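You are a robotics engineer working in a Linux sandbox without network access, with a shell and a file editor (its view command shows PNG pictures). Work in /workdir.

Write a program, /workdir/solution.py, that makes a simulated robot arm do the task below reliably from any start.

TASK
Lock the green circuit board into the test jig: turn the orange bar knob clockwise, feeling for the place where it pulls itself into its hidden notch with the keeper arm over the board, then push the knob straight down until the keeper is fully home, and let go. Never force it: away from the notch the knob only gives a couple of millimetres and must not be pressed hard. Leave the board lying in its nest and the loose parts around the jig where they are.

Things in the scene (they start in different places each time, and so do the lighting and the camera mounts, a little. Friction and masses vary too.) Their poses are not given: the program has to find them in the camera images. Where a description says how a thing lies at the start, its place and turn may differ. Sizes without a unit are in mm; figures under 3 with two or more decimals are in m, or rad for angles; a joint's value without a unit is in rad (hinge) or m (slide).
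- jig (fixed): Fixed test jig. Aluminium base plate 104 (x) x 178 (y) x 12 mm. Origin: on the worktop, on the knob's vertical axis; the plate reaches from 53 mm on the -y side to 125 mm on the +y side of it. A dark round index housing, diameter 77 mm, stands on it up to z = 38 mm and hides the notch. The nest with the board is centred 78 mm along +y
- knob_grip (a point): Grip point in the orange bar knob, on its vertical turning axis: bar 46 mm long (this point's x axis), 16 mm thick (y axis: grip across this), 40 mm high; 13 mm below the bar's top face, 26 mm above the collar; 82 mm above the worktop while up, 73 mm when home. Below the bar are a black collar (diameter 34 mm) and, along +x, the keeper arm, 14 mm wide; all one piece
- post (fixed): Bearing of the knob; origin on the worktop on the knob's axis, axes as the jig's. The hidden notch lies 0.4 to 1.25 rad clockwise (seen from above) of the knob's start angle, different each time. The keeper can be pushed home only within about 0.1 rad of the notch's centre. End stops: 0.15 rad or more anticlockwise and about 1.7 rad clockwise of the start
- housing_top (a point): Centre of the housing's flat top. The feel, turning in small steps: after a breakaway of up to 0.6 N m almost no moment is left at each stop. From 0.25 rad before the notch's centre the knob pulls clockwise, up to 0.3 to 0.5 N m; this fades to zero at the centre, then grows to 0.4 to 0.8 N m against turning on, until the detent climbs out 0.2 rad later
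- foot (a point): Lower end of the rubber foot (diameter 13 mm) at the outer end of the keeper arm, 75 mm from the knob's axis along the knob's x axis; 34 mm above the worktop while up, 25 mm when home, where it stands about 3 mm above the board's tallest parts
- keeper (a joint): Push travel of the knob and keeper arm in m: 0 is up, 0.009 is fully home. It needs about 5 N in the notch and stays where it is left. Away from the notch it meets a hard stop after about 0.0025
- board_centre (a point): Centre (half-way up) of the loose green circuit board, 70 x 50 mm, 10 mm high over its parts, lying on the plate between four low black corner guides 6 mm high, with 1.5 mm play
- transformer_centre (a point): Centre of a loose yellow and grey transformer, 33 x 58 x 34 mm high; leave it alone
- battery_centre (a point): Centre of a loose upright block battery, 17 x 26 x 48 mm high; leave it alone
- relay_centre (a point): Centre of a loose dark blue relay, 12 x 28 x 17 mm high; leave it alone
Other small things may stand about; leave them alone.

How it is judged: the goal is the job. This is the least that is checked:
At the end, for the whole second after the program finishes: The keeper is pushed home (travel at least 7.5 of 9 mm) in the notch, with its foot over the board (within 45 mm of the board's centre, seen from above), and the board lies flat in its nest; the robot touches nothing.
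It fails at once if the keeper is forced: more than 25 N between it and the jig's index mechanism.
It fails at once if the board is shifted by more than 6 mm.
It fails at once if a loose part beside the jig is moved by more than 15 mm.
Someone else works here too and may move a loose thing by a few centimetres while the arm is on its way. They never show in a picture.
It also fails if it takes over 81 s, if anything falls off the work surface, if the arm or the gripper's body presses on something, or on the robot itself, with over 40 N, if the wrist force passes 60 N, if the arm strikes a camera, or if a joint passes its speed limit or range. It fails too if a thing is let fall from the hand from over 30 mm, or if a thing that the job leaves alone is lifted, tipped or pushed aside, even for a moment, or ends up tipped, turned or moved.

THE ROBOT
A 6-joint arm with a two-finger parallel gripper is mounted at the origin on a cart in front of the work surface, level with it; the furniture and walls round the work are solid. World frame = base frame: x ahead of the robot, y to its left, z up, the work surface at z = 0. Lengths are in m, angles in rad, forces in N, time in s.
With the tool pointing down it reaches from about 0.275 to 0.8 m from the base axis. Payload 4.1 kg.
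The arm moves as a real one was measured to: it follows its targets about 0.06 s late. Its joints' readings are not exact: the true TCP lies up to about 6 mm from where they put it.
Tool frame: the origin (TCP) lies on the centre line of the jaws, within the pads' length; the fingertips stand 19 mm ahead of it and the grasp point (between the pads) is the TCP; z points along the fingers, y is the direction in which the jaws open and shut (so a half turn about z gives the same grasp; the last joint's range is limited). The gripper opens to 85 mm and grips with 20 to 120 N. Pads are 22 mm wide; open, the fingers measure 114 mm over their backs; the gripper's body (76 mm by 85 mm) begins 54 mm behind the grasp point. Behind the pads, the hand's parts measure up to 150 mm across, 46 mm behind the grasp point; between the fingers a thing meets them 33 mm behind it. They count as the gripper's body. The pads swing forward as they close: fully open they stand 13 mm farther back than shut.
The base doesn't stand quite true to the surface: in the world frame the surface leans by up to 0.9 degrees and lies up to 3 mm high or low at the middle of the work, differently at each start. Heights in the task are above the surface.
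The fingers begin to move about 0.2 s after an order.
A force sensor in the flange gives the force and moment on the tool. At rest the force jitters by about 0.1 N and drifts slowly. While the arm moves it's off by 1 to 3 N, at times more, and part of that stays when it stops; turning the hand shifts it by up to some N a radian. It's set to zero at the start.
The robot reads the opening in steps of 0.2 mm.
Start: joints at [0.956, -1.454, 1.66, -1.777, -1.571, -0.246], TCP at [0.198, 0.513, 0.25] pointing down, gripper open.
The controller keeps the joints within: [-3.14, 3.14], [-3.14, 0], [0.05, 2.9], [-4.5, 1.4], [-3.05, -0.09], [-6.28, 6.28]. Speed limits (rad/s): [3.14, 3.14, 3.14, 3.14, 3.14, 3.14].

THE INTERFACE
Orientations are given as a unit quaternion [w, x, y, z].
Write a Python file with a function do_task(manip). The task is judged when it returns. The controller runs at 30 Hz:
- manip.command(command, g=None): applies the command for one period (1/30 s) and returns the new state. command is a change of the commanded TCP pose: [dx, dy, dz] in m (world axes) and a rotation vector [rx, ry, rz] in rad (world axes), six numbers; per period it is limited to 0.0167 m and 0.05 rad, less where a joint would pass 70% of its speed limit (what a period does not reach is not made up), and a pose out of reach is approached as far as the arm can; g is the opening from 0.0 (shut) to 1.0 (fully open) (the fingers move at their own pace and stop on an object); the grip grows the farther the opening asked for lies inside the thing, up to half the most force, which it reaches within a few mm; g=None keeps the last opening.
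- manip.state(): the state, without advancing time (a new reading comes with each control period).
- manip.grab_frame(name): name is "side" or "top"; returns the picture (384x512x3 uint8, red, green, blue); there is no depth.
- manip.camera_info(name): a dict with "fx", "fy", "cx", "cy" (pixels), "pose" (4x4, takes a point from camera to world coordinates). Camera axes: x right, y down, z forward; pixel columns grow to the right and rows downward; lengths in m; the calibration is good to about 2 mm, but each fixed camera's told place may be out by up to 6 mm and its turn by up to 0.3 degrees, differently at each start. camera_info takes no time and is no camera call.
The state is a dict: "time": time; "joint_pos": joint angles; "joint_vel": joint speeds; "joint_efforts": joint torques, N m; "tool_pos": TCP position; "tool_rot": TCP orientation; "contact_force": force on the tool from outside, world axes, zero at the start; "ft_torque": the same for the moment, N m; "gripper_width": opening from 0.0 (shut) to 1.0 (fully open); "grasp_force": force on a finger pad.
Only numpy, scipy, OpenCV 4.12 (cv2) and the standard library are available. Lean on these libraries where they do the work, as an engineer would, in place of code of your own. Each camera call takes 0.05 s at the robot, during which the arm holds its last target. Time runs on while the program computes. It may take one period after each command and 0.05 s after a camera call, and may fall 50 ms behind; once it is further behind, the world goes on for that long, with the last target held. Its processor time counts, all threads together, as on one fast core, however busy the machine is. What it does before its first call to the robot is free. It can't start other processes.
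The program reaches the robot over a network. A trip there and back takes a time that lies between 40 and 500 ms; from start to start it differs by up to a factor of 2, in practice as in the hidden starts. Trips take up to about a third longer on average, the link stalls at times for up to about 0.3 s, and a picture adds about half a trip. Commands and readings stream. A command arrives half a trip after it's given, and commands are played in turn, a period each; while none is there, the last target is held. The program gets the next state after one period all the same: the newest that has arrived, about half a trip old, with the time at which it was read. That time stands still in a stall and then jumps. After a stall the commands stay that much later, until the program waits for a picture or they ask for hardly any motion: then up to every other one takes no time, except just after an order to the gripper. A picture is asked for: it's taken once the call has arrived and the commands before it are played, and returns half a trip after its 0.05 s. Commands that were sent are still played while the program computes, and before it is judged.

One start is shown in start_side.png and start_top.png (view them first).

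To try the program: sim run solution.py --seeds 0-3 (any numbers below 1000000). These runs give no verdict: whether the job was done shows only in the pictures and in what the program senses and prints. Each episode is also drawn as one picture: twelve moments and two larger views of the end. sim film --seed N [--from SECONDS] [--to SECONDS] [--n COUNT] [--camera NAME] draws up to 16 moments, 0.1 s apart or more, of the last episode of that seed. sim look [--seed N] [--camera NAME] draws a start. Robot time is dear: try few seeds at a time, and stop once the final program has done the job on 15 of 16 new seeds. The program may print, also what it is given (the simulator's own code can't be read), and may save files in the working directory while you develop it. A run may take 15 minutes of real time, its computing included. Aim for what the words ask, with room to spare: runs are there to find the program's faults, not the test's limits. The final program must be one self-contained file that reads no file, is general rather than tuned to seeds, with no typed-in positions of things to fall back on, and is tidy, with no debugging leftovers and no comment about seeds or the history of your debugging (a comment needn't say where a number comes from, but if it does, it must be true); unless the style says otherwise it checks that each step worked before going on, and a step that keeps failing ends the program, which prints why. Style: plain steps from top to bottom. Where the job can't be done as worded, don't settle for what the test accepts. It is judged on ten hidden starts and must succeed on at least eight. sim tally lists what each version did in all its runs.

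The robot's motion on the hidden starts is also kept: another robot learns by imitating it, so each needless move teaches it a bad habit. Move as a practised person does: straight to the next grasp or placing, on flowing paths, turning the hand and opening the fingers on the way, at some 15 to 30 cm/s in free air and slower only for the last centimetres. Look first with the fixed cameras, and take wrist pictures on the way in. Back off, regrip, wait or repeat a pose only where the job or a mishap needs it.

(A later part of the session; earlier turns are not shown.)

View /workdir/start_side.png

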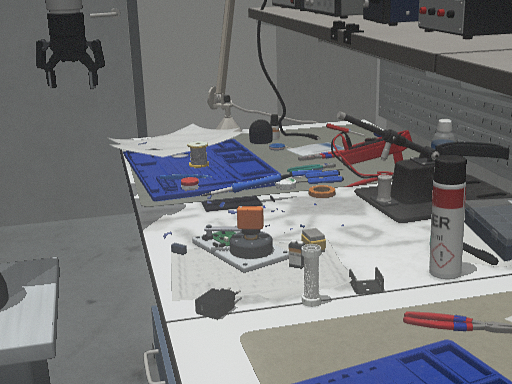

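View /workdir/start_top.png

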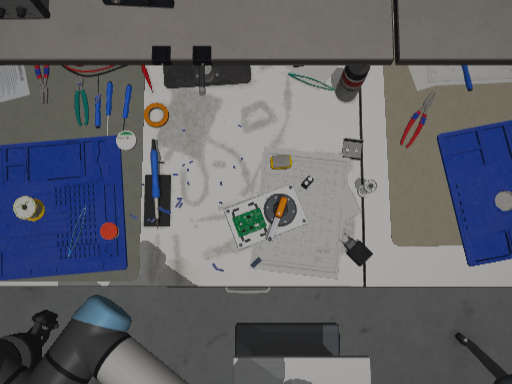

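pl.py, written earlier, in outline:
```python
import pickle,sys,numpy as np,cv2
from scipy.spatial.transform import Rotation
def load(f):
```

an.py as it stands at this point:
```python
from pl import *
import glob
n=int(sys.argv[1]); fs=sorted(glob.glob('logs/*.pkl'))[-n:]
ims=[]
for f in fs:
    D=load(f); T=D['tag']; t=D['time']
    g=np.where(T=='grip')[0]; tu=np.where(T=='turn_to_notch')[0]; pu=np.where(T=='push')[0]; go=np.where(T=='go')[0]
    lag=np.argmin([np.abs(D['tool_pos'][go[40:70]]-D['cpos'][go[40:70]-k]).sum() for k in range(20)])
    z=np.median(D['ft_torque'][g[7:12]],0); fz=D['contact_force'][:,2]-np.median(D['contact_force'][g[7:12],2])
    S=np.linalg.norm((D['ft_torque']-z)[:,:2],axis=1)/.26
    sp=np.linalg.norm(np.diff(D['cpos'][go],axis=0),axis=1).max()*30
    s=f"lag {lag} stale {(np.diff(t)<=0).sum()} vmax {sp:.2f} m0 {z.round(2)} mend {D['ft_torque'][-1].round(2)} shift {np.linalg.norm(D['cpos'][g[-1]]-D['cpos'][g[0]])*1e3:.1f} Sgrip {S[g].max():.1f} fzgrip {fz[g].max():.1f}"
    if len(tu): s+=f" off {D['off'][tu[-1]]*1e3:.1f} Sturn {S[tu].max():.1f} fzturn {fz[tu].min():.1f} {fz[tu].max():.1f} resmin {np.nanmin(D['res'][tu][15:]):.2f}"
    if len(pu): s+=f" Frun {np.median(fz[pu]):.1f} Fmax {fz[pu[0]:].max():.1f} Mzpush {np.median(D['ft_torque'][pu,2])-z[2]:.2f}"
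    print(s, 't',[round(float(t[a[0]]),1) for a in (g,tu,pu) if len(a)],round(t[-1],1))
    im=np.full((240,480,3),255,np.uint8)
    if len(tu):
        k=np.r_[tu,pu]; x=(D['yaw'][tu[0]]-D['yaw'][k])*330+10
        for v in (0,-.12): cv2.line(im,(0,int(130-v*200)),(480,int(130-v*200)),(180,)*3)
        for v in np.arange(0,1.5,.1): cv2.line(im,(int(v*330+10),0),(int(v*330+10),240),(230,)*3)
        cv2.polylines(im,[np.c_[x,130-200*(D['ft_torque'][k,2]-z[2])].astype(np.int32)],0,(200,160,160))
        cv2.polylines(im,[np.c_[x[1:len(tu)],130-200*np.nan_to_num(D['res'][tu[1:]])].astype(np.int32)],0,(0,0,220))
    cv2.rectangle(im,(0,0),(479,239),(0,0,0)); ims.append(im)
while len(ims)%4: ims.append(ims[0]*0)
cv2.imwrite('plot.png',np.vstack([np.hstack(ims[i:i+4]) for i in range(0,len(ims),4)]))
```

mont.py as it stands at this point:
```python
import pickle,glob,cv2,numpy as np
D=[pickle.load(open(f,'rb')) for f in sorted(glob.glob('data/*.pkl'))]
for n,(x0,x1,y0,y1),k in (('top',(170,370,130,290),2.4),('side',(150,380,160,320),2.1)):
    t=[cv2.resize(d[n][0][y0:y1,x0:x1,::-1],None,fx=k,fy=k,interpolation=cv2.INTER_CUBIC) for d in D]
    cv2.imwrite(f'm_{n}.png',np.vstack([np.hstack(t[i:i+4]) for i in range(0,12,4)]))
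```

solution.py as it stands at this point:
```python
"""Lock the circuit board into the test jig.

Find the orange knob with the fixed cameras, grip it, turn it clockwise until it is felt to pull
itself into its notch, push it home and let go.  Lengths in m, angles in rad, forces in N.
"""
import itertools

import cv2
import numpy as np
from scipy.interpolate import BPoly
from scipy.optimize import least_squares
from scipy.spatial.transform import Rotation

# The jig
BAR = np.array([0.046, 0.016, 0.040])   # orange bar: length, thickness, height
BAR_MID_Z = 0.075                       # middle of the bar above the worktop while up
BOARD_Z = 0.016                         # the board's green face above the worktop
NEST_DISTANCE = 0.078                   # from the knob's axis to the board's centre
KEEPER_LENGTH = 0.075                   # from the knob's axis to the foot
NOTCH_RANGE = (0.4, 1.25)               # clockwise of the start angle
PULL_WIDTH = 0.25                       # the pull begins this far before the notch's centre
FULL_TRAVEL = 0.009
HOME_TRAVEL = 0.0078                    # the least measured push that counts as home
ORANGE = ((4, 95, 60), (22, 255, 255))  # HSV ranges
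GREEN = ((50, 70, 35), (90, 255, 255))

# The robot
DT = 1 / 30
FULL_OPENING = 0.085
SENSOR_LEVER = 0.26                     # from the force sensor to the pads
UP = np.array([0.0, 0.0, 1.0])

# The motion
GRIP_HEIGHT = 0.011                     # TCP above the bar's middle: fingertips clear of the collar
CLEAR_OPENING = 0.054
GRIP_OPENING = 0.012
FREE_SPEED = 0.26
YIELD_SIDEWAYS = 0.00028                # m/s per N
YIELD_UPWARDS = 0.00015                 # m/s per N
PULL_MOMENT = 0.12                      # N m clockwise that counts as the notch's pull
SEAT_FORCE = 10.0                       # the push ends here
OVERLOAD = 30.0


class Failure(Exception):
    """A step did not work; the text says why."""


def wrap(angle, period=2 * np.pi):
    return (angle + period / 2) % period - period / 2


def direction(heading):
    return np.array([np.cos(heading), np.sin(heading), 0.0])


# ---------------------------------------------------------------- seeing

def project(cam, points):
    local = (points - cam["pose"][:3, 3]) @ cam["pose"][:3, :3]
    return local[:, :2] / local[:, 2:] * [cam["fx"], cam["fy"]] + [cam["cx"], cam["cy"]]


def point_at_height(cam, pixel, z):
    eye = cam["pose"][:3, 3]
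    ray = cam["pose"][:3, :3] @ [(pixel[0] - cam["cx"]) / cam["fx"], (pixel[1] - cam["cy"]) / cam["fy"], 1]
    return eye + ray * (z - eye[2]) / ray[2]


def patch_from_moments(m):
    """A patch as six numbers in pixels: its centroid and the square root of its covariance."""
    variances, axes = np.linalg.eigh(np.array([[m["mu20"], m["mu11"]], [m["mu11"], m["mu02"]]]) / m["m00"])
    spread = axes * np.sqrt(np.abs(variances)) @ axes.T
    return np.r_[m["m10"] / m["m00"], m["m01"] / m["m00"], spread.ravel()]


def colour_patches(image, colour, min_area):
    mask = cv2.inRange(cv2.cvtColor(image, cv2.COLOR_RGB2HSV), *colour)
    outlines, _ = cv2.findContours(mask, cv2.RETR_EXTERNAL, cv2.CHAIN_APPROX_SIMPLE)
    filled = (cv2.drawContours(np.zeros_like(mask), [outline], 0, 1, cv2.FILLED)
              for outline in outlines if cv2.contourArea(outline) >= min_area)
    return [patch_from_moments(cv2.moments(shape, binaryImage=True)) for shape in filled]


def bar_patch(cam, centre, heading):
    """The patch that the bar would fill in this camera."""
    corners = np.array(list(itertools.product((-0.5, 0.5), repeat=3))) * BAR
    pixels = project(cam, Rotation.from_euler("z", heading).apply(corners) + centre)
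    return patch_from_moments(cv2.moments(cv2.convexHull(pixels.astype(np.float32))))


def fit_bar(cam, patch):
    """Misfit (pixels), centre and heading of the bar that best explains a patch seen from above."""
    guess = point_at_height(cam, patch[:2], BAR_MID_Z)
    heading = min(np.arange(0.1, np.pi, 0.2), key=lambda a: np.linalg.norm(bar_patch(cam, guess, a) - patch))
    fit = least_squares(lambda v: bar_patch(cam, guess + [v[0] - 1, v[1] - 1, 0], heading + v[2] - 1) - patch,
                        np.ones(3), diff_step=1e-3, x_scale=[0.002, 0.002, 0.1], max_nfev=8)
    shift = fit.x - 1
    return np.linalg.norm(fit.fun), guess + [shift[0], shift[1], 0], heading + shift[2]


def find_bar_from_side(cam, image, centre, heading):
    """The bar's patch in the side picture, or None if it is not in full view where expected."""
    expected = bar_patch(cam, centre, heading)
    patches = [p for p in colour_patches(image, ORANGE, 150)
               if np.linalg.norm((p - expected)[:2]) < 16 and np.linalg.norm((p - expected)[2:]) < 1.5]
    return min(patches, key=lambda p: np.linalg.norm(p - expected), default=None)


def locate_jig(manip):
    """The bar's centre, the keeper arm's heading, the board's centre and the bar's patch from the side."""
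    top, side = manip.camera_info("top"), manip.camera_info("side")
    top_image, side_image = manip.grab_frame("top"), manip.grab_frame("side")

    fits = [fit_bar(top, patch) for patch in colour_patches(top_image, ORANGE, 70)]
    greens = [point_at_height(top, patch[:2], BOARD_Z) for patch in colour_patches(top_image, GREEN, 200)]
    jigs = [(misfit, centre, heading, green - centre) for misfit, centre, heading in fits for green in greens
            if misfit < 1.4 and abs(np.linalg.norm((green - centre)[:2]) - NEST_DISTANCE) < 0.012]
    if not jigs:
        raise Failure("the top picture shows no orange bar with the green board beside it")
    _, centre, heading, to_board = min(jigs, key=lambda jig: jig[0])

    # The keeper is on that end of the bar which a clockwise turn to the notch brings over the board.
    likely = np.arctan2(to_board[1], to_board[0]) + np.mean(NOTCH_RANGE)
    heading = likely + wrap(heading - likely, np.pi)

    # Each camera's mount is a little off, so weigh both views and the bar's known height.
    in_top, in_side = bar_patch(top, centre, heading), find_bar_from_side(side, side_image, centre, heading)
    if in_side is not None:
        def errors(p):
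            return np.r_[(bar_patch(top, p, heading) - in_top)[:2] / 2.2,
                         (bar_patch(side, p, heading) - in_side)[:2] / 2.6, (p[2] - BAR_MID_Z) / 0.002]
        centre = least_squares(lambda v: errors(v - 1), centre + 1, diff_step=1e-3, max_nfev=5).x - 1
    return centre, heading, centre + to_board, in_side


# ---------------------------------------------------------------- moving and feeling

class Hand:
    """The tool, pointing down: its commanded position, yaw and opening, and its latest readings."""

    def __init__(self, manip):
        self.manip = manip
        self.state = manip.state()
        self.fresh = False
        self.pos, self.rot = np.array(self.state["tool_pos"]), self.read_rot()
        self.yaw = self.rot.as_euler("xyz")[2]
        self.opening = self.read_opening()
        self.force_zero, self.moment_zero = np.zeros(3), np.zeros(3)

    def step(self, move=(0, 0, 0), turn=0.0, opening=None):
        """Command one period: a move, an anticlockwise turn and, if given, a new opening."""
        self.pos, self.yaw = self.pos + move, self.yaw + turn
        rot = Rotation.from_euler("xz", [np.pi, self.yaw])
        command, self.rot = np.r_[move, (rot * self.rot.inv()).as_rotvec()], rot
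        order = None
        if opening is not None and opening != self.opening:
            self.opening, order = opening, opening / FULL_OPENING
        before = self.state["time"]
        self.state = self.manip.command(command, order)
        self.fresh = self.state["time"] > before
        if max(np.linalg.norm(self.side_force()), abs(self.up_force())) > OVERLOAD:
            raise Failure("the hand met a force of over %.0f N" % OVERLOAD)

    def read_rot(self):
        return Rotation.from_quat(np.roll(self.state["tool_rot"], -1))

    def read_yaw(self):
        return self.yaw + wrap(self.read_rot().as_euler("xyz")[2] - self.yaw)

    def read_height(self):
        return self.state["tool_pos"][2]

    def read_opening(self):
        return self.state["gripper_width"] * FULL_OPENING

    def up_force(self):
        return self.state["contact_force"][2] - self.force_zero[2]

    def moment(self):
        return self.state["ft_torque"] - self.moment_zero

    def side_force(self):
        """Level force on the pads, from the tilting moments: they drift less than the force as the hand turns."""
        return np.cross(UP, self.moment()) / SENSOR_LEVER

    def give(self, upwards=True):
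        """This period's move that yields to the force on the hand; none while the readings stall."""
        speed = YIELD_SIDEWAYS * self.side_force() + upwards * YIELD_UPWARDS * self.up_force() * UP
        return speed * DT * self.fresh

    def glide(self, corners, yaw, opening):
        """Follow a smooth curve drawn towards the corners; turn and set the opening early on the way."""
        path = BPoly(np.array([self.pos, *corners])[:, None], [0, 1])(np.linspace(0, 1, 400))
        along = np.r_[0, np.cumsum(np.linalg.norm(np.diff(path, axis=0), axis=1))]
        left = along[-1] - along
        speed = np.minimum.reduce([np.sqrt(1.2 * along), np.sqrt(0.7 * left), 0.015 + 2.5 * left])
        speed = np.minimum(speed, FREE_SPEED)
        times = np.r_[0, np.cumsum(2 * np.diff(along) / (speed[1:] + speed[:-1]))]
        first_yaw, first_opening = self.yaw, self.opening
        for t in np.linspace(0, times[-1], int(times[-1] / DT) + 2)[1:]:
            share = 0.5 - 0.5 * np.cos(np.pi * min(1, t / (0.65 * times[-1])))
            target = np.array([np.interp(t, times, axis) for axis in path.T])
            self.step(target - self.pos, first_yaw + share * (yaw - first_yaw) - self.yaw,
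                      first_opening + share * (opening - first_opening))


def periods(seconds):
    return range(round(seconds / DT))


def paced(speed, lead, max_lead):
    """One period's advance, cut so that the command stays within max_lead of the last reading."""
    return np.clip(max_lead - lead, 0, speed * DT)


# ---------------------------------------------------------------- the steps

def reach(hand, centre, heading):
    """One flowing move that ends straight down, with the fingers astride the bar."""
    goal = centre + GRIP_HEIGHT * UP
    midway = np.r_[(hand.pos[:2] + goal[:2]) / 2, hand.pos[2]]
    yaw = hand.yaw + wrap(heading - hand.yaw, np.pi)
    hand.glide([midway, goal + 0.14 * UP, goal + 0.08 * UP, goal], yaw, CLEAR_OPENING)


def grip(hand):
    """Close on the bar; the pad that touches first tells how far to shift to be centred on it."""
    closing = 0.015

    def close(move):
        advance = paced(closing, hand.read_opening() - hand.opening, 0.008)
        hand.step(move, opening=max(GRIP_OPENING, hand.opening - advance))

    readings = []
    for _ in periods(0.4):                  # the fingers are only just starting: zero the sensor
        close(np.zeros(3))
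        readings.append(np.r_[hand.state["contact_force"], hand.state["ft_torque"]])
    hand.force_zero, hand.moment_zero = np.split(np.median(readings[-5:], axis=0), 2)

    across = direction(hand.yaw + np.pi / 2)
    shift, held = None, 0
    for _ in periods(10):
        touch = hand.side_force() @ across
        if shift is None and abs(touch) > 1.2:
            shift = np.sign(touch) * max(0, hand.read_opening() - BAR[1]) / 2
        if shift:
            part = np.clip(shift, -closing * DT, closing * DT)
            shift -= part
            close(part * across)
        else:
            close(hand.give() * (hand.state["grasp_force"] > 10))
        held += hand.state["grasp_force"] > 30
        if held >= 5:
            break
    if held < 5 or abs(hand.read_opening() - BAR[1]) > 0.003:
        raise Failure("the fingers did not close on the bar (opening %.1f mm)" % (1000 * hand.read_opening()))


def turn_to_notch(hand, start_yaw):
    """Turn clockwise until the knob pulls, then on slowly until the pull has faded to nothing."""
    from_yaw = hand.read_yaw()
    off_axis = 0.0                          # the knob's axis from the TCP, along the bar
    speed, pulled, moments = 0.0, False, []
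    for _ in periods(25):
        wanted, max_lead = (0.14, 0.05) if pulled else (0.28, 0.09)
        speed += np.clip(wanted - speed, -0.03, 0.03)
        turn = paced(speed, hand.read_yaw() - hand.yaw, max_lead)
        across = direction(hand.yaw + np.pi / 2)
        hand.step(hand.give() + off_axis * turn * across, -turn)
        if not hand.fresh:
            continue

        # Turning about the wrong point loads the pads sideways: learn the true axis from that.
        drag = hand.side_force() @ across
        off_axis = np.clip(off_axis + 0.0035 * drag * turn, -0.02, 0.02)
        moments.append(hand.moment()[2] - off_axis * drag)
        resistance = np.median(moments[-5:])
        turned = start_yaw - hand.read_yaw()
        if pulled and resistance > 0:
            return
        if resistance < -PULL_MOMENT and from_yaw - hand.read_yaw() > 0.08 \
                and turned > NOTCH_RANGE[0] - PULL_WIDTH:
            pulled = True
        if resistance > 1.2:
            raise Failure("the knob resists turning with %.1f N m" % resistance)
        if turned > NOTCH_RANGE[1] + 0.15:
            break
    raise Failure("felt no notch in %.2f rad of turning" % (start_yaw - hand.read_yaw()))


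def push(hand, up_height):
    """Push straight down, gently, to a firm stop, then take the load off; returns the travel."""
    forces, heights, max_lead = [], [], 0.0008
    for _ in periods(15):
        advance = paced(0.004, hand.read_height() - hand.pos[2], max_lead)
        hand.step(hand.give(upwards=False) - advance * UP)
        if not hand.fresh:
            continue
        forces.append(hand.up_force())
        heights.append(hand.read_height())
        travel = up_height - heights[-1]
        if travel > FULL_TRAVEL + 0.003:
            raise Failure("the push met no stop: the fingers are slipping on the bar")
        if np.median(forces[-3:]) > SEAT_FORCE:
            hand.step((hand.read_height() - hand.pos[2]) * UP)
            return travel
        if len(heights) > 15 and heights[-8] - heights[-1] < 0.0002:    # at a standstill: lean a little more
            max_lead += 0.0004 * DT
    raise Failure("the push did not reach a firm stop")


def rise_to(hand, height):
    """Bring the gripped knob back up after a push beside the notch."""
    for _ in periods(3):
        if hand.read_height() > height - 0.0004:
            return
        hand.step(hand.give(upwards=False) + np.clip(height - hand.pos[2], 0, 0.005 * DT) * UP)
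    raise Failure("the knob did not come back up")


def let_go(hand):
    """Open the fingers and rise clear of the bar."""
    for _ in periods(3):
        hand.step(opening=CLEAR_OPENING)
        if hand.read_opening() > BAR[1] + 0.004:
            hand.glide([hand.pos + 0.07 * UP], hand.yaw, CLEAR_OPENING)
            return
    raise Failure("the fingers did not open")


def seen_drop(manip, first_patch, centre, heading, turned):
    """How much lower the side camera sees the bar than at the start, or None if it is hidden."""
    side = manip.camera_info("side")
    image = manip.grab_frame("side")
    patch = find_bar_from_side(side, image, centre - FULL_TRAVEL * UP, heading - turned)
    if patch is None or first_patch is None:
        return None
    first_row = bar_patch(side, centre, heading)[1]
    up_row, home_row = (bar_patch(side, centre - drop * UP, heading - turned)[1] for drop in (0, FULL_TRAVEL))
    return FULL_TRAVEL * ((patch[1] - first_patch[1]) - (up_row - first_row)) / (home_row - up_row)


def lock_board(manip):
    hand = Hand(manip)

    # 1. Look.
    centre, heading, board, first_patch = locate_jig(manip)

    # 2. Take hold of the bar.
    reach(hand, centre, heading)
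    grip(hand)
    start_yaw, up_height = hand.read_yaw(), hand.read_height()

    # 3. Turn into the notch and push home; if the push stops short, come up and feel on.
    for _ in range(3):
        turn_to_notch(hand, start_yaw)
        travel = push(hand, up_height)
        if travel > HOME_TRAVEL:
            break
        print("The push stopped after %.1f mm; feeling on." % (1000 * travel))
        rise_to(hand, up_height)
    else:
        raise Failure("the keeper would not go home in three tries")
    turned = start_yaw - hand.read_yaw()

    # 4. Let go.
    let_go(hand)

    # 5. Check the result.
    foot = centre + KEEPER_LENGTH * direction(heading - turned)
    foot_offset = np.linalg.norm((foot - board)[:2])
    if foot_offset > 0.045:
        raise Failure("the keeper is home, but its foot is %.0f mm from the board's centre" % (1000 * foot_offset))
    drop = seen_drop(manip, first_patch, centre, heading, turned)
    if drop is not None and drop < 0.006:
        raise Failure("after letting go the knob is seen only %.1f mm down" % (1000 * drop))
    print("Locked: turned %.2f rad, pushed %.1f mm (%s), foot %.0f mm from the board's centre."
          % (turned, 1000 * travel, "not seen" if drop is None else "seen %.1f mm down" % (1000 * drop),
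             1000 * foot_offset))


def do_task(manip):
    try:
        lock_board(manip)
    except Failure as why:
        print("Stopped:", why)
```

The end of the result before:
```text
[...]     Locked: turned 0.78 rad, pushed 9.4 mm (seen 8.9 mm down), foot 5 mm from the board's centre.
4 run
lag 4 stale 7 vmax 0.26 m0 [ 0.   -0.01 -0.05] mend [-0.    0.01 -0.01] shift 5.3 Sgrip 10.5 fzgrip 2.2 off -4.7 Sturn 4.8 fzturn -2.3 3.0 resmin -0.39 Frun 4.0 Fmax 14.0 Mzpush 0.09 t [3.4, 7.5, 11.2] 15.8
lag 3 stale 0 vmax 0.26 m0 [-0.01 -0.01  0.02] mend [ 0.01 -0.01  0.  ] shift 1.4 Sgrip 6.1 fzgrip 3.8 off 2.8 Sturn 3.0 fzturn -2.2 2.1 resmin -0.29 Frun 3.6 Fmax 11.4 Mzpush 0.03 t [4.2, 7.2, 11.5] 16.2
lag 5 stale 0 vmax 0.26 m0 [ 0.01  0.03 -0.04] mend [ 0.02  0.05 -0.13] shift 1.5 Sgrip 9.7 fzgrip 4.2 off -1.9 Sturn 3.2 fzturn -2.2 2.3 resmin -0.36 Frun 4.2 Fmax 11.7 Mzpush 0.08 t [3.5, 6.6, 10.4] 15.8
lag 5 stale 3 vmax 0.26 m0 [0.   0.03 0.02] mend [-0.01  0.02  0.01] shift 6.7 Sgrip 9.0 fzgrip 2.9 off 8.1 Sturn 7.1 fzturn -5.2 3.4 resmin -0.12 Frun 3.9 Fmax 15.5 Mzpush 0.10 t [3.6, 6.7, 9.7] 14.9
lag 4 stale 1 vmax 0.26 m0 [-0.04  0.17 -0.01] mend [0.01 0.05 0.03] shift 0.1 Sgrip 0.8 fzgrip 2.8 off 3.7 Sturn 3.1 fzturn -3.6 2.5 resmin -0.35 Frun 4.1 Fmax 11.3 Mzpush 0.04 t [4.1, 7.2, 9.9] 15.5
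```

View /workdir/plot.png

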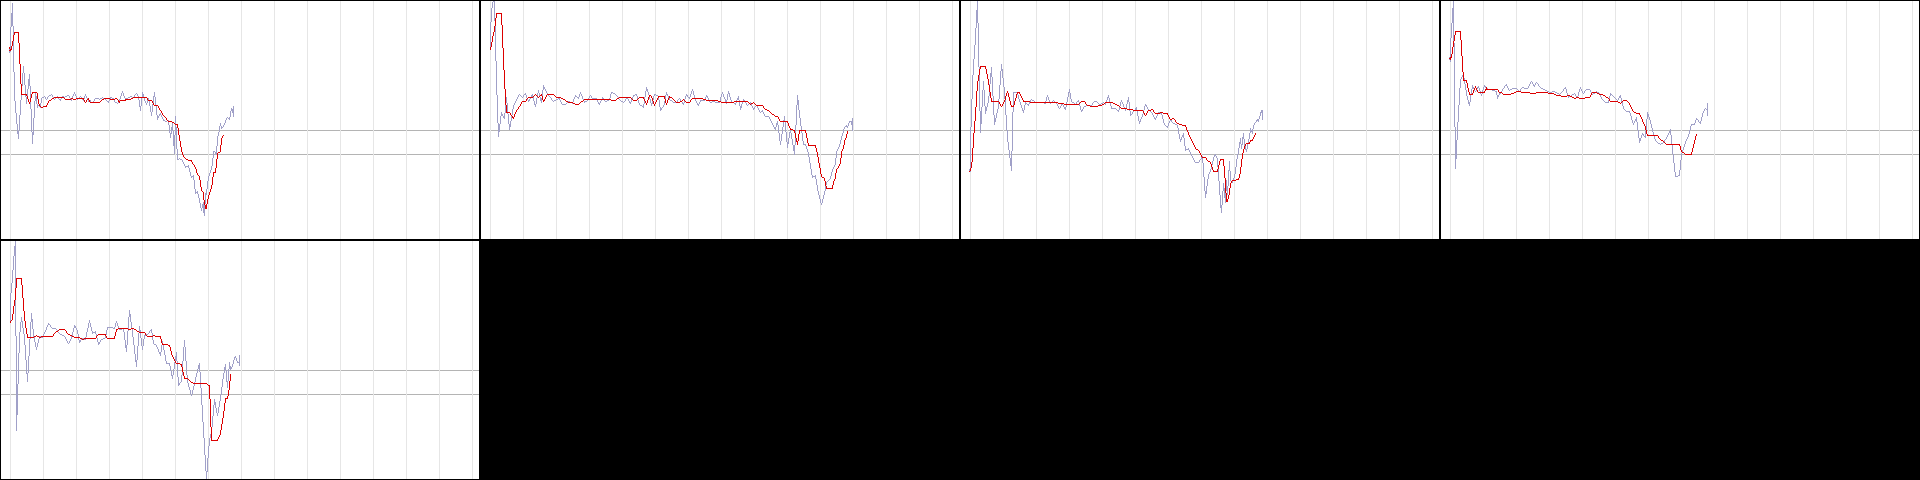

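```bash
cd /workdir; python3 - <<'E'
s=open('solution.py').read()
a=s.index("def turn_to_notch("); b=s.index("def push(")
s=s[:a]+'''def turn_to_notch(hand, start_yaw, running):
    """Turn clockwise until the knob pulls, then on slowly until the pull has faded.

    The pull is a dip below the knob's running friction, whose readings are gathered in `running`.
    """
    from_yaw = hand.read_yaw()
    off_axis = 0.0                          # the knob's axis from the TCP, along the bar
    speed, strongest, pulled, moments = 0.0, 0.0, False, []
    for _ in periods(25):
        wanted, max_lead = (0.14, 0.05) if pulled else (0.28, 0.09)
        speed += np.clip(wanted - speed, -0.03, 0.03)
        turn = paced(speed, hand.read_yaw() - hand.yaw, max_lead)
        across = direction(hand.yaw + np.pi / 2)
        hand.step(hand.give() + off_axis * turn * across, -turn)
        if not hand.fresh:
            continue

        # Turning about the wrong point loads the pads sideways: learn the true axis from that.
        drag = hand.side_force() @ across
        off_axis = np.clip(off_axis + 0.0035 * drag * turn, -0.02, 0.02)
        moments.append(hand.moment()[2] - off_axis * drag)
        resistance = np.median(moments[-5:])
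        turned = start_yaw - hand.read_yaw()
        if resistance > 1.2:
            raise Failure("the knob resists turning with %.1f N m" % resistance)
        if turned > NOTCH_RANGE[1] + 0.15:
            break
        if from_yaw - hand.read_yaw() < BREAKAWAY:
            continue

        if not pulled:
            running.append(moments[-1])
        if turned > NOTCH_RANGE[0] - PULL_WIDTH:
            pull = np.median(running) - resistance
            strongest = max(strongest, pull)
            pulled = strongest > PULL_MOMENT
            if pulled and pull < 0.35 * strongest:      # the hand's lag carries it on to the centre
                return
    raise Failure("felt no notch in %.2f rad of turning" % (start_yaw - hand.read_yaw()))


'''+s[b:]
s=s.replace("PULL_MOMENT = 0.12                      # N m clockwise that counts as the notch's pull","BREAKAWAY = 0.05                        # the moment says nothing in this first bit of a turn\nPULL_MOMENT = 0.17                      # N m below the running friction that counts as the notch's pull")
s=s.replace("    for _ in range(3):\n        turn_to_notch(hand, start_yaw)","    running = []\n    for _ in range(3):\n        turn_to_notch(hand, start_yaw, running)")
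s=s.replace("[], [], 0.0008","[], [], 0.0007").replace("CLEAR_OPENING = 0.054","CLEAR_OPENING = 0.052")
s=s.replace("ORANGE = ((4, 95, 60), (22, 255, 255))  # HSV ranges\n","ORANGE_TOP = ((4, 95, 60), (25, 255, 255))      # HSV ranges\nORANGE_SIDE = ((3, 90, 55), (18, 255, 255))\n")
s=s.replace("(image, ORANGE, 150)","(image, ORANGE_SIDE, 150)").replace("(top_image, ORANGE, 70)","(top_image, ORANGE_TOP, 70)")
open('solution.py','w').write(s)
E
cat > rep.py <<'E'
from pl import *
import glob, solution as S
for f in sorted(glob.glob('logs/*.pkl')):
    D=load(f); k=np.where(D['tag']=='turn_to_notch')[0][1:]; tr=D['yaw'][k[0]]-D['yaw'][k]; r=D['res'][k]
    run=[];st=0;tp=None;te=None;early=0
    for a,b in zip(tr,r):
        if a<.05: continue
        if tp is None: run.append(b)
        if a>.15:
            p=np.median(run)-b; st=max(st,p)
            if a<tr[-1]-.27: early=max(early,p)
            if st>.17 and tp is None: tp=a
            if tp and p<.35*st and te is None: te=a
    print(f'base {np.median(run):.2f} depth {st:.2f} noise {early:.2f} trig {tp:.3f} exit {te} end {tr[-1]:.3f} trough {tr[np.nanargmin(np.where(tr>.15,r,9))]:.3f}')
class M:
    def __init__(s,d): s.d=d
    def camera_info(s,n): return s.d[n+'_info']
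    def grab_frame(s,n): return s.d[n][0]
if len(sys.argv)<2:
  for f in sorted(glob.glob('data/*.pkl')):
    c,h,b,p=S.locate_jig(M(pickle.load(open(f,'rb')))); print(c.round(4),round(h,3),p is not None)
E
python3 rep.py
cat solution.py wrap.txt > dev.py; sim run dev.py --seeds 4-7 | grep -v -e drawn -e printed; python3 an.py 4
```

View /workdir/plot.png

```text
base 0.15 depth 0.55 noise 0.02 trig 0.515 exit 0.6458639892162614 end 0.646 trough 0.591
base 0.15 depth 0.44 noise 0.03 trig 0.930 exit 1.0846559853394548 end 1.085 trough 1.021
base 0.13 depth 0.48 noise 0.06 trig 0.673 exit 0.8599800110708713 end 0.865 trough 0.776
base 0.18 depth 0.30 noise 0.03 trig 0.599 exit None end 0.748 trough 0.714
base 0.17 depth 0.52 noise 0.01 trig 0.529 exit None end 0.670 trough 0.610
[0.5939 0.0344 0.0749] 2.04 True
[0.5376 0.1951 0.0742] 2.828 True
[ 0.5624 -0.026   0.0752] 2.151 True
[0.4494 0.1055 0.0741] 2.482 True
[0.5774 0.1421 0.0751] 2.099 True
[0.5451 0.0924 0.0753] 2.267 True
[0.5631 0.0312 0.0756] 2.335 True
[0.5449 0.1815 0.0753] 2.344 True
[0.5388 0.0936 0.0749] 2.69 True
[0.5214 0.1945 0.0745] 2.841 True
[0.6013 0.0132 0.0756] 2.18 True
[0.4892 0.0515 0.0754] 2.117 True
seed 4: ran (21.12 s)
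  peaks (forces smoothed over 0.04 s; joint_speed as a share of its limit): {'wrist_N': 18.17, 'joint_speed': 0.36}
    Locked: turned 0.80 rad, pushed 8.8 mm (seen 9.9 mm down), foot 7 mm from the board's centre.
seed 5: ran (18.45 s)
  peaks (forces smoothed over 0.04 s; joint_speed as a share of its limit): {'wrist_N': 10.89, 'joint_speed': 0.41}
    Locked: turned 1.00 rad, pushed 9.2 mm (seen 9.3 mm down), foot 9 mm from the board's centre.
seed 6: ran (18.21 s)
  peaks (forces smoothed over 0.04 s; joint_speed as a share of its limit): {'wrist_N': 10.43, 'joint_speed': 0.41}
    Locked: turned 0.77 rad, pushed 9.3 mm (seen 9.3 mm down), foot 7 mm from the board's centre.
seed 7: ran (18.73 s)
  peaks (forces smoothed over 0.04 s; joint_speed as a share of its limit): {'wrist_N': 10.2, 'joint_speed': 0.43}
    Locked: turned 0.90 rad, pushed 9.3 mm (seen 9.8 mm down), foot 10 mm from the board's centre.
4 run
lag 4 stale 5 vmax 0.26 m0 [-0.14  0.11 -0.04] mend [-0.   -0.01  0.  ] shift 2.6 Sgrip 11.1 fzgrip 3.8 off 1.3 Sturn 2.4 fzturn -1.8 2.9 resmin -0.20 Frun 3.8 Fmax 11.2 Mzpush 0.09 t [3.7, 6.7, 10.9] 16.7
lag 4 stale 10 vmax 0.26 m0 [ 0.03  0.06 -0.02] mend [0.01 0.02 0.01] shift 0.8 Sgrip 6.6 fzgrip 3.8 off 1.7 Sturn 2.7 fzturn -2.1 3.2 resmin -0.31 Frun 4.1 Fmax 10.2 Mzpush 0.07 t [3.6, 6.5, 10.3] 17.0
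lag 5 stale 1 vmax 0.26 m0 [-0.02  0.11 -0.02] mend [ 0.01  0.03 -0.02] shift 0.2 Sgrip 3.6 fzgrip 3.0 off 5.4 Sturn 6.0 fzturn -2.3 3.2 resmin -0.31 Frun 3.9 Fmax 10.6 Mzpush 0.01 t [4.0, 7.0, 10.4] 16.5
lag 5 stale 6 vmax 0.26 m0 [-0.03 -0.08  0.01] mend [-0.   -0.01  0.02] shift 3.7 Sgrip 16.7 fzgrip 4.2 off 0.9 Sturn 5.1 fzturn -3.7 3.7 resmin -0.35 Frun 4.2 Fmax 10.4 Mzpush 0.12 t [3.8, 6.9, 10.9] 19.3
```

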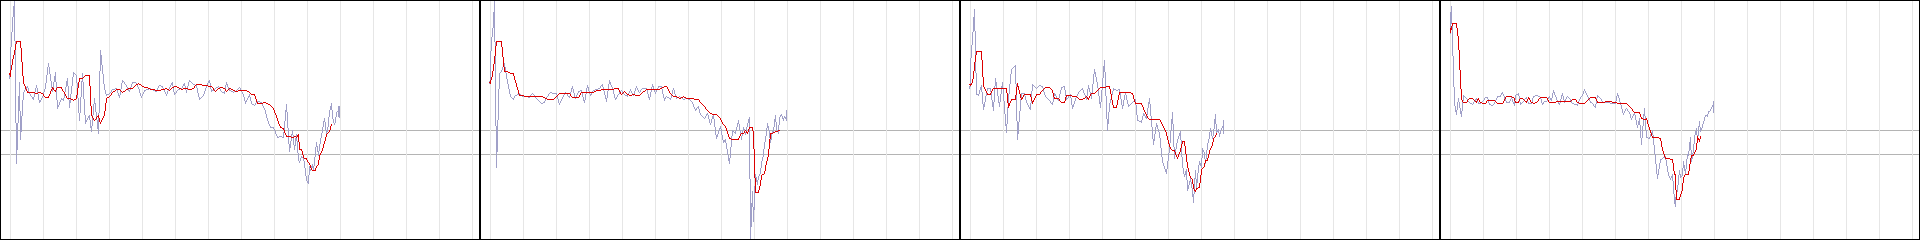

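```bash
cd /workdir; python3 pl.py $(ls logs/*.pkl|tail -1) 3; cat > rep2.py <<'E'
from pl import *
import glob
for f in sorted(glob.glob('logs/*.pkl')):
    D=load(f); k=np.where(D['tag']=='turn_to_notch')[0][1:]; tr=D['yaw'][k[0]]-D['yaw'][k]; r=D['res'][k]
    run=[];W=0;tp=None;early=0;last=0;mx=0
    for a,b in zip(tr,r):
        d=min(a-last,.012); last=a
        if a<.05: continue
        if tp is None: run.append(b)
        if a>.15:
            p=np.median(run)-b; W=max(0,W+(p-.05)*d); mx=max(mx,W)
            if a<tr[-1]-.25: early=max(early,W)
            if W>.007 and tp is None: tp=a
    print(f'work {mx:.4f} noise {early:.4f} trig-before-end {tr[-1]-tp:.3f}')
D=load(sorted(glob.glob('logs/*.pkl'))[-4]); k=np.where(D['tag']=='turn_to_notch')[0]
for i in k[25:50]: print('%.2f %.3f %.3f %.2f'%(D['time'][i],D['yaw'][k[0]]-D['yaw'][i],D['yaw'][k[0]]-D['cyaw'][i],D['ft_torque'][i,2]))
E
python3 rep2.py
```

View /workdir/plot.png

```text
work 0.0438 noise 0.0000 trig-before-end 0.114
work 0.0420 noise 0.0000 trig-before-end 0.136
work 0.0504 noise 0.0002 trig-before-end 0.173
work 0.0334 noise 0.0000 trig-before-end 0.128
work 0.0396 noise 0.0000 trig-before-end 0.120
work 0.0394 noise 0.0036 trig-before-end 0.126
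work 0.0379 noise 0.0000 trig-before-end 0.144
work 0.0478 noise 0.0003 trig-before-end 0.143
work 0.0379 noise 0.0000 trig-before-end 0.107
7.55 0.144 0.204 0.07
7.59 0.156 0.213 0.12
7.62 0.163 0.223 0.11
7.66 0.174 0.232 0.22
7.68 0.181 0.241 0.07
7.72 0.193 0.251 0.25
7.76 0.202 0.260 0.23
7.79 0.212 0.269 0.01
7.82 0.219 0.279 0.24
7.85 0.228 0.288 -0.01
7.89 0.240 0.297 0.03
7.92 0.247 0.307 -0.05
7.95 0.256 0.316 0.12
7.99 0.268 0.325 -0.06
8.02 0.275 0.335 0.35
8.06 0.286 0.344 0.16
8.08 0.293 0.353 0.13
8.12 0.305 0.363 0.15
8.15 0.312 0.372 0.16
8.19 0.324 0.381 0.17
8.22 0.333 0.391 0.12
8.26 0.342 0.400 0.21
8.29 0.352 0.409 0.18
8.32 0.361 0.419 0.15
8.36 0.370 0.428 0.19
```

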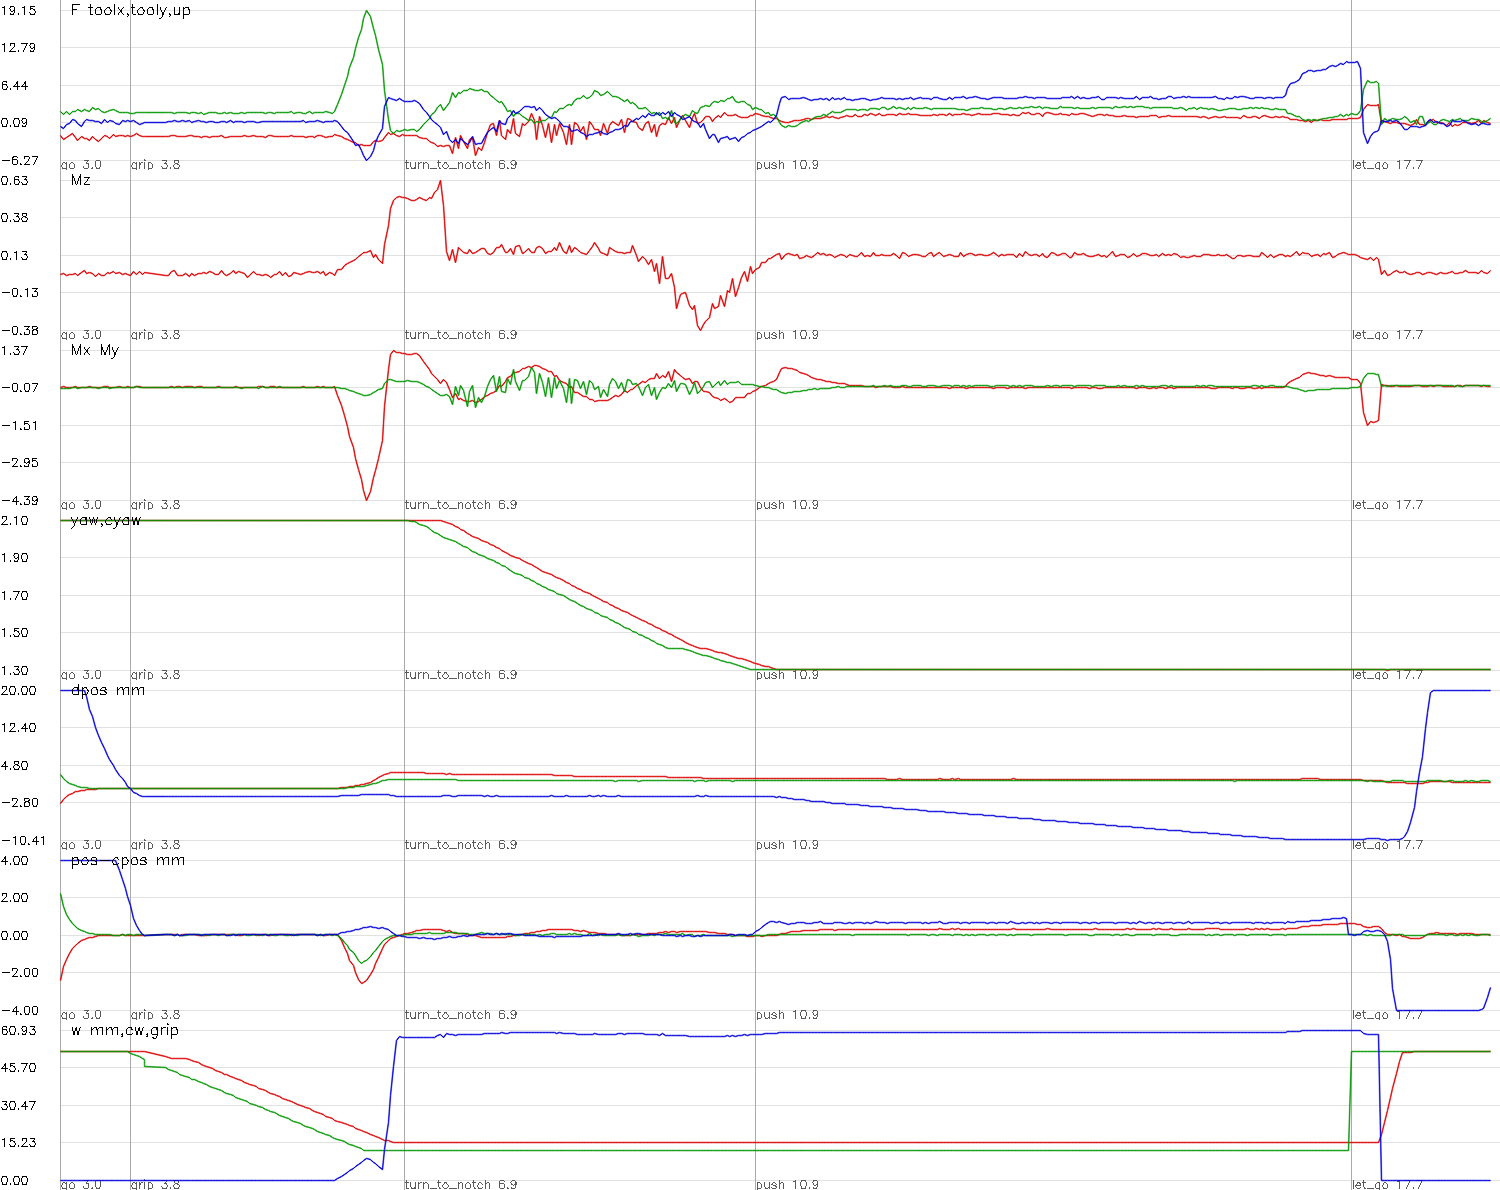

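```bash
cd /workdir; python3 - <<'E'
s=open('solution.py').read()
a=s.index("def grip("); b=s.index("def rise_to(")
s=s[:a]+'''def grip(hand):
    """Close on the bar; the pad that touches first tells how far to shift to be centred on it."""
    closing = 0.014
    across = direction(hand.yaw + np.pi / 2)
    untouched, shift, held = [], None, 0
    for _ in periods(12):
        pad_force = hand.state["grasp_force"]
        move = np.zeros(3)
        if shift is None and pad_force < 0.5:
            untouched.append(np.r_[hand.state["contact_force"], hand.state["ft_torque"]])
            hand.force_zero, hand.moment_zero = np.split(np.median(untouched[-20:], axis=0), 2)
        elif shift is None:
            shift = np.sign(hand.side_force() @ across) * max(0, hand.read_opening() - BAR[1]) / 2
        if shift:
            part = np.clip(shift, -closing * DT, closing * DT)
            shift, move = shift - part, part * across
        elif pad_force > 20:
            move = hand.give()
        advance = paced(closing, hand.read_opening() - hand.opening, 0.0065)
        hand.step(move, opening=max(GRIP_OPENING, hand.opening - advance))
        held += pad_force > 30
        if held >= 4:
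            break
    if held < 4 or abs(hand.read_opening() - BAR[1]) > 0.003:
        raise Failure("the fingers did not close on the bar (opening %.1f mm)" % (1000 * hand.read_opening()))


def turn_to_notch(hand, start_yaw, running):
    """Turn clockwise until the knob pulls, then on slowly until the pull has faded.

    The pull is a dip below the knob's running friction, whose readings are gathered in `running`.
    It is summed over the angle turned, so that neither chatter nor a pause is taken for it.
    """
    began = turned = start_yaw - hand.read_yaw()
    off_axis = 0.0                          # the knob's axis from the TCP, along the bar
    speed, work, strongest, pulled, moments = 0.0, 0.0, 0.0, False, []
    for _ in periods(25):
        wanted, max_lead = (0.14, 0.06) if pulled else (0.28, 0.08)
        speed += np.clip(wanted - speed, -0.03, 0.03)
        turn = paced(speed, hand.read_yaw() - hand.yaw, max_lead)
        across = direction(hand.yaw + np.pi / 2)
        hand.step(hand.give() + off_axis * turn * across, -turn)
        if not hand.fresh:
            continue

        # Turning about the wrong point loads the pads sideways: learn the true axis from that.
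        drag = hand.side_force() @ across
        off_axis = np.clip(off_axis + 0.0035 * drag * turn, -0.02, 0.02)
        moments.append(hand.moment()[2] - off_axis * drag)
        resistance = np.mean(moments[-5:])
        before, turned = turned, start_yaw - hand.read_yaw()
        if resistance > 1.2:
            raise Failure("the knob resists turning with %.1f N m" % resistance)
        if turned > NOTCH_RANGE[1] + 0.15:
            break
        if turned - began < BREAKAWAY:
            continue

        if not pulled:
            running.append(moments[-1])
        if turned > NOTCH_RANGE[0] - PULL_WIDTH:
            pull = np.median(running) - resistance
            work = max(0.0, work + (pull - PULL_NOISE) * min(turned - before, 0.03))
            strongest = max(strongest, pull) if work else 0.0
            pulled = pulled or work > PULL_WORK
            if pulled and pull < 0.35 * strongest:      # the hand's lag carries it on to the centre
                return
    raise Failure("felt no notch in %.2f rad of turning" % turned)


def push(hand, up_height):
    """Push straight down, gently, to a firm stop, then take the load off; returns the travel.

    The command's lead over the measured height bounds the force.  It is short wherever a stop may come.
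    """
    forces, travels, lean = [], [up_height - hand.read_height()], 0.0
    for _ in periods(15):
        max_lead = lean + np.interp(travels[-1], [0.0028, 0.0034, 0.0070, 0.0080], [0.0007, 0.0012, 0.0012, 0.0007])
        advance = paced(0.005, hand.read_height() - hand.pos[2], max_lead)
        hand.step(hand.give(upwards=False) - advance * UP)
        if not hand.fresh:
            continue
        forces.append(hand.up_force())
        travels.append(up_height - hand.read_height())
        if travels[-1] > FULL_TRAVEL + 0.003:
            raise Failure("the push met no stop: the fingers are slipping on the bar")
        if np.median(forces[-3:]) > SEAT_FORCE:
            hand.step(0.7 * (hand.read_height() - hand.pos[2]) * UP)
            return travels[-1]
        if len(travels) > 15 and travels[-1] - travels[-6] < 0.0001:    # at a standstill: lean a little more
            lean += 0.0005 * DT
    raise Failure("the push did not reach a firm stop")


'''+s[b:]
s=s.replace("PULL_MOMENT = 0.17                      # N m below the running friction that counts as the notch's pull","PULL_NOISE = 0.05                       # N m; a weaker pull is not counted\nPULL_WORK = 0.009                       # N m rad of pull that show the notch is near")
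s=s.replace("OVERLOAD = 30.0","OVERLOAD = 35.0")
open('solution.py','w').write(s)
E
python3 -c "
from pl import *; import glob
for f in sorted(glob.glob('logs/*.pkl')):
    D=load(f); print(D['grasp_force'][D['tag']=='go'].max(),end=' ')"
cat solution.py wrap.txt > dev.py; sim run dev.py --seeds 9-11 | grep -v -e drawn -e printed; python3 an.py 3
# retry path: force an early stop on the first turn
sed 's/        if turned - began < BREAKAWAY:/        if began < 0.1 and turned > 0.3: return\n&/' dev.py > dev2.py;  sim run dev2.py --seeds 3 | grep -v -e drawn -e printed; cp plot.png plot1.png; python3 pl.py $(ls logs/*.pkl|tail -1) 3
```

View /workdir/plot1.png

View /workdir/plot.png

```text
0.0 0.0 0.0 0.0 0.0 0.0 0.0 0.0 0.0 seed 9: ran (16.73 s)
  peaks (forces smoothed over 0.04 s; joint_speed as a share of its limit): {'wrist_N': 10.96, 'joint_speed': 0.5}
    Locked: turned 1.01 rad, pushed 9.2 mm (seen 8.6 mm down), foot 12 mm from the board's centre.
seed 10: ran (17.77 s)
  peaks (forces smoothed over 0.04 s; joint_speed as a share of its limit): {'wrist_N': 10.58, 'joint_speed': 0.37}
    Locked: turned 0.68 rad, pushed 9.3 mm (seen 9.5 mm down), foot 18 mm from the board's centre.
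seed 11: ran (16.62 s)
  peaks (forces smoothed over 0.04 s; joint_speed as a share of its limit): {'wrist_N': 13.05, 'joint_speed': 0.39}
    Locked: turned 0.90 rad, pushed 9.3 mm (seen 9.2 mm down), foot 5 mm from the board's centre.
3 run
lag 4 stale 0 vmax 0.26 m0 [ 0.    0.01 -0.  ] mend [ 0.03 -0.    0.01] shift 4.8 Sgrip 6.8 fzgrip 3.5 off 0.8 Sturn 2.3 fzturn -2.6 1.9 resmin -0.24 Frun 3.7 Fmax 12.1 Mzpush 0.08 t [3.8, 6.9, 10.5] 14.9
lag 4 stale 1 vmax 0.26 m0 [-0.01 -0.01 -0.01] mend [ 0.   -0.03 -0.01] shift 0.4 Sgrip 5.0 fzgrip 3.8 off 1.6 Sturn 3.5 fzturn -1.6 2.0 resmin -0.30 Frun 4.2 Fmax 11.0 Mzpush 0.06 t [3.7, 6.8, 10.9] 15.1
lag 8 stale 6 vmax 0.26 m0 [ 0.04 -0.   -0.05] mend [ 0.01 -0.01 -0.01] shift 0.7 Sgrip 4.8 fzgrip 3.6 off -0.3 Sturn 3.5 fzturn -2.6 4.3 resmin -0.20 Frun 4.0 Fmax 10.7 Mzpush 0.11 t [4.2, 7.3, 10.3] 16.0
seed 3: ran (18.53 s)
  peaks (forces smoothed over 0.04 s; joint_speed as a share of its limit): {'wrist_N': 15.72, 'joint_speed': 0.49}
    The push stopped after 3.3 mm; feeling on.
    Locked: turned 0.78 rad, pushed 9.3 mm (seen 8.9 mm down), foot 6 mm from the board's centre.
1 run
```

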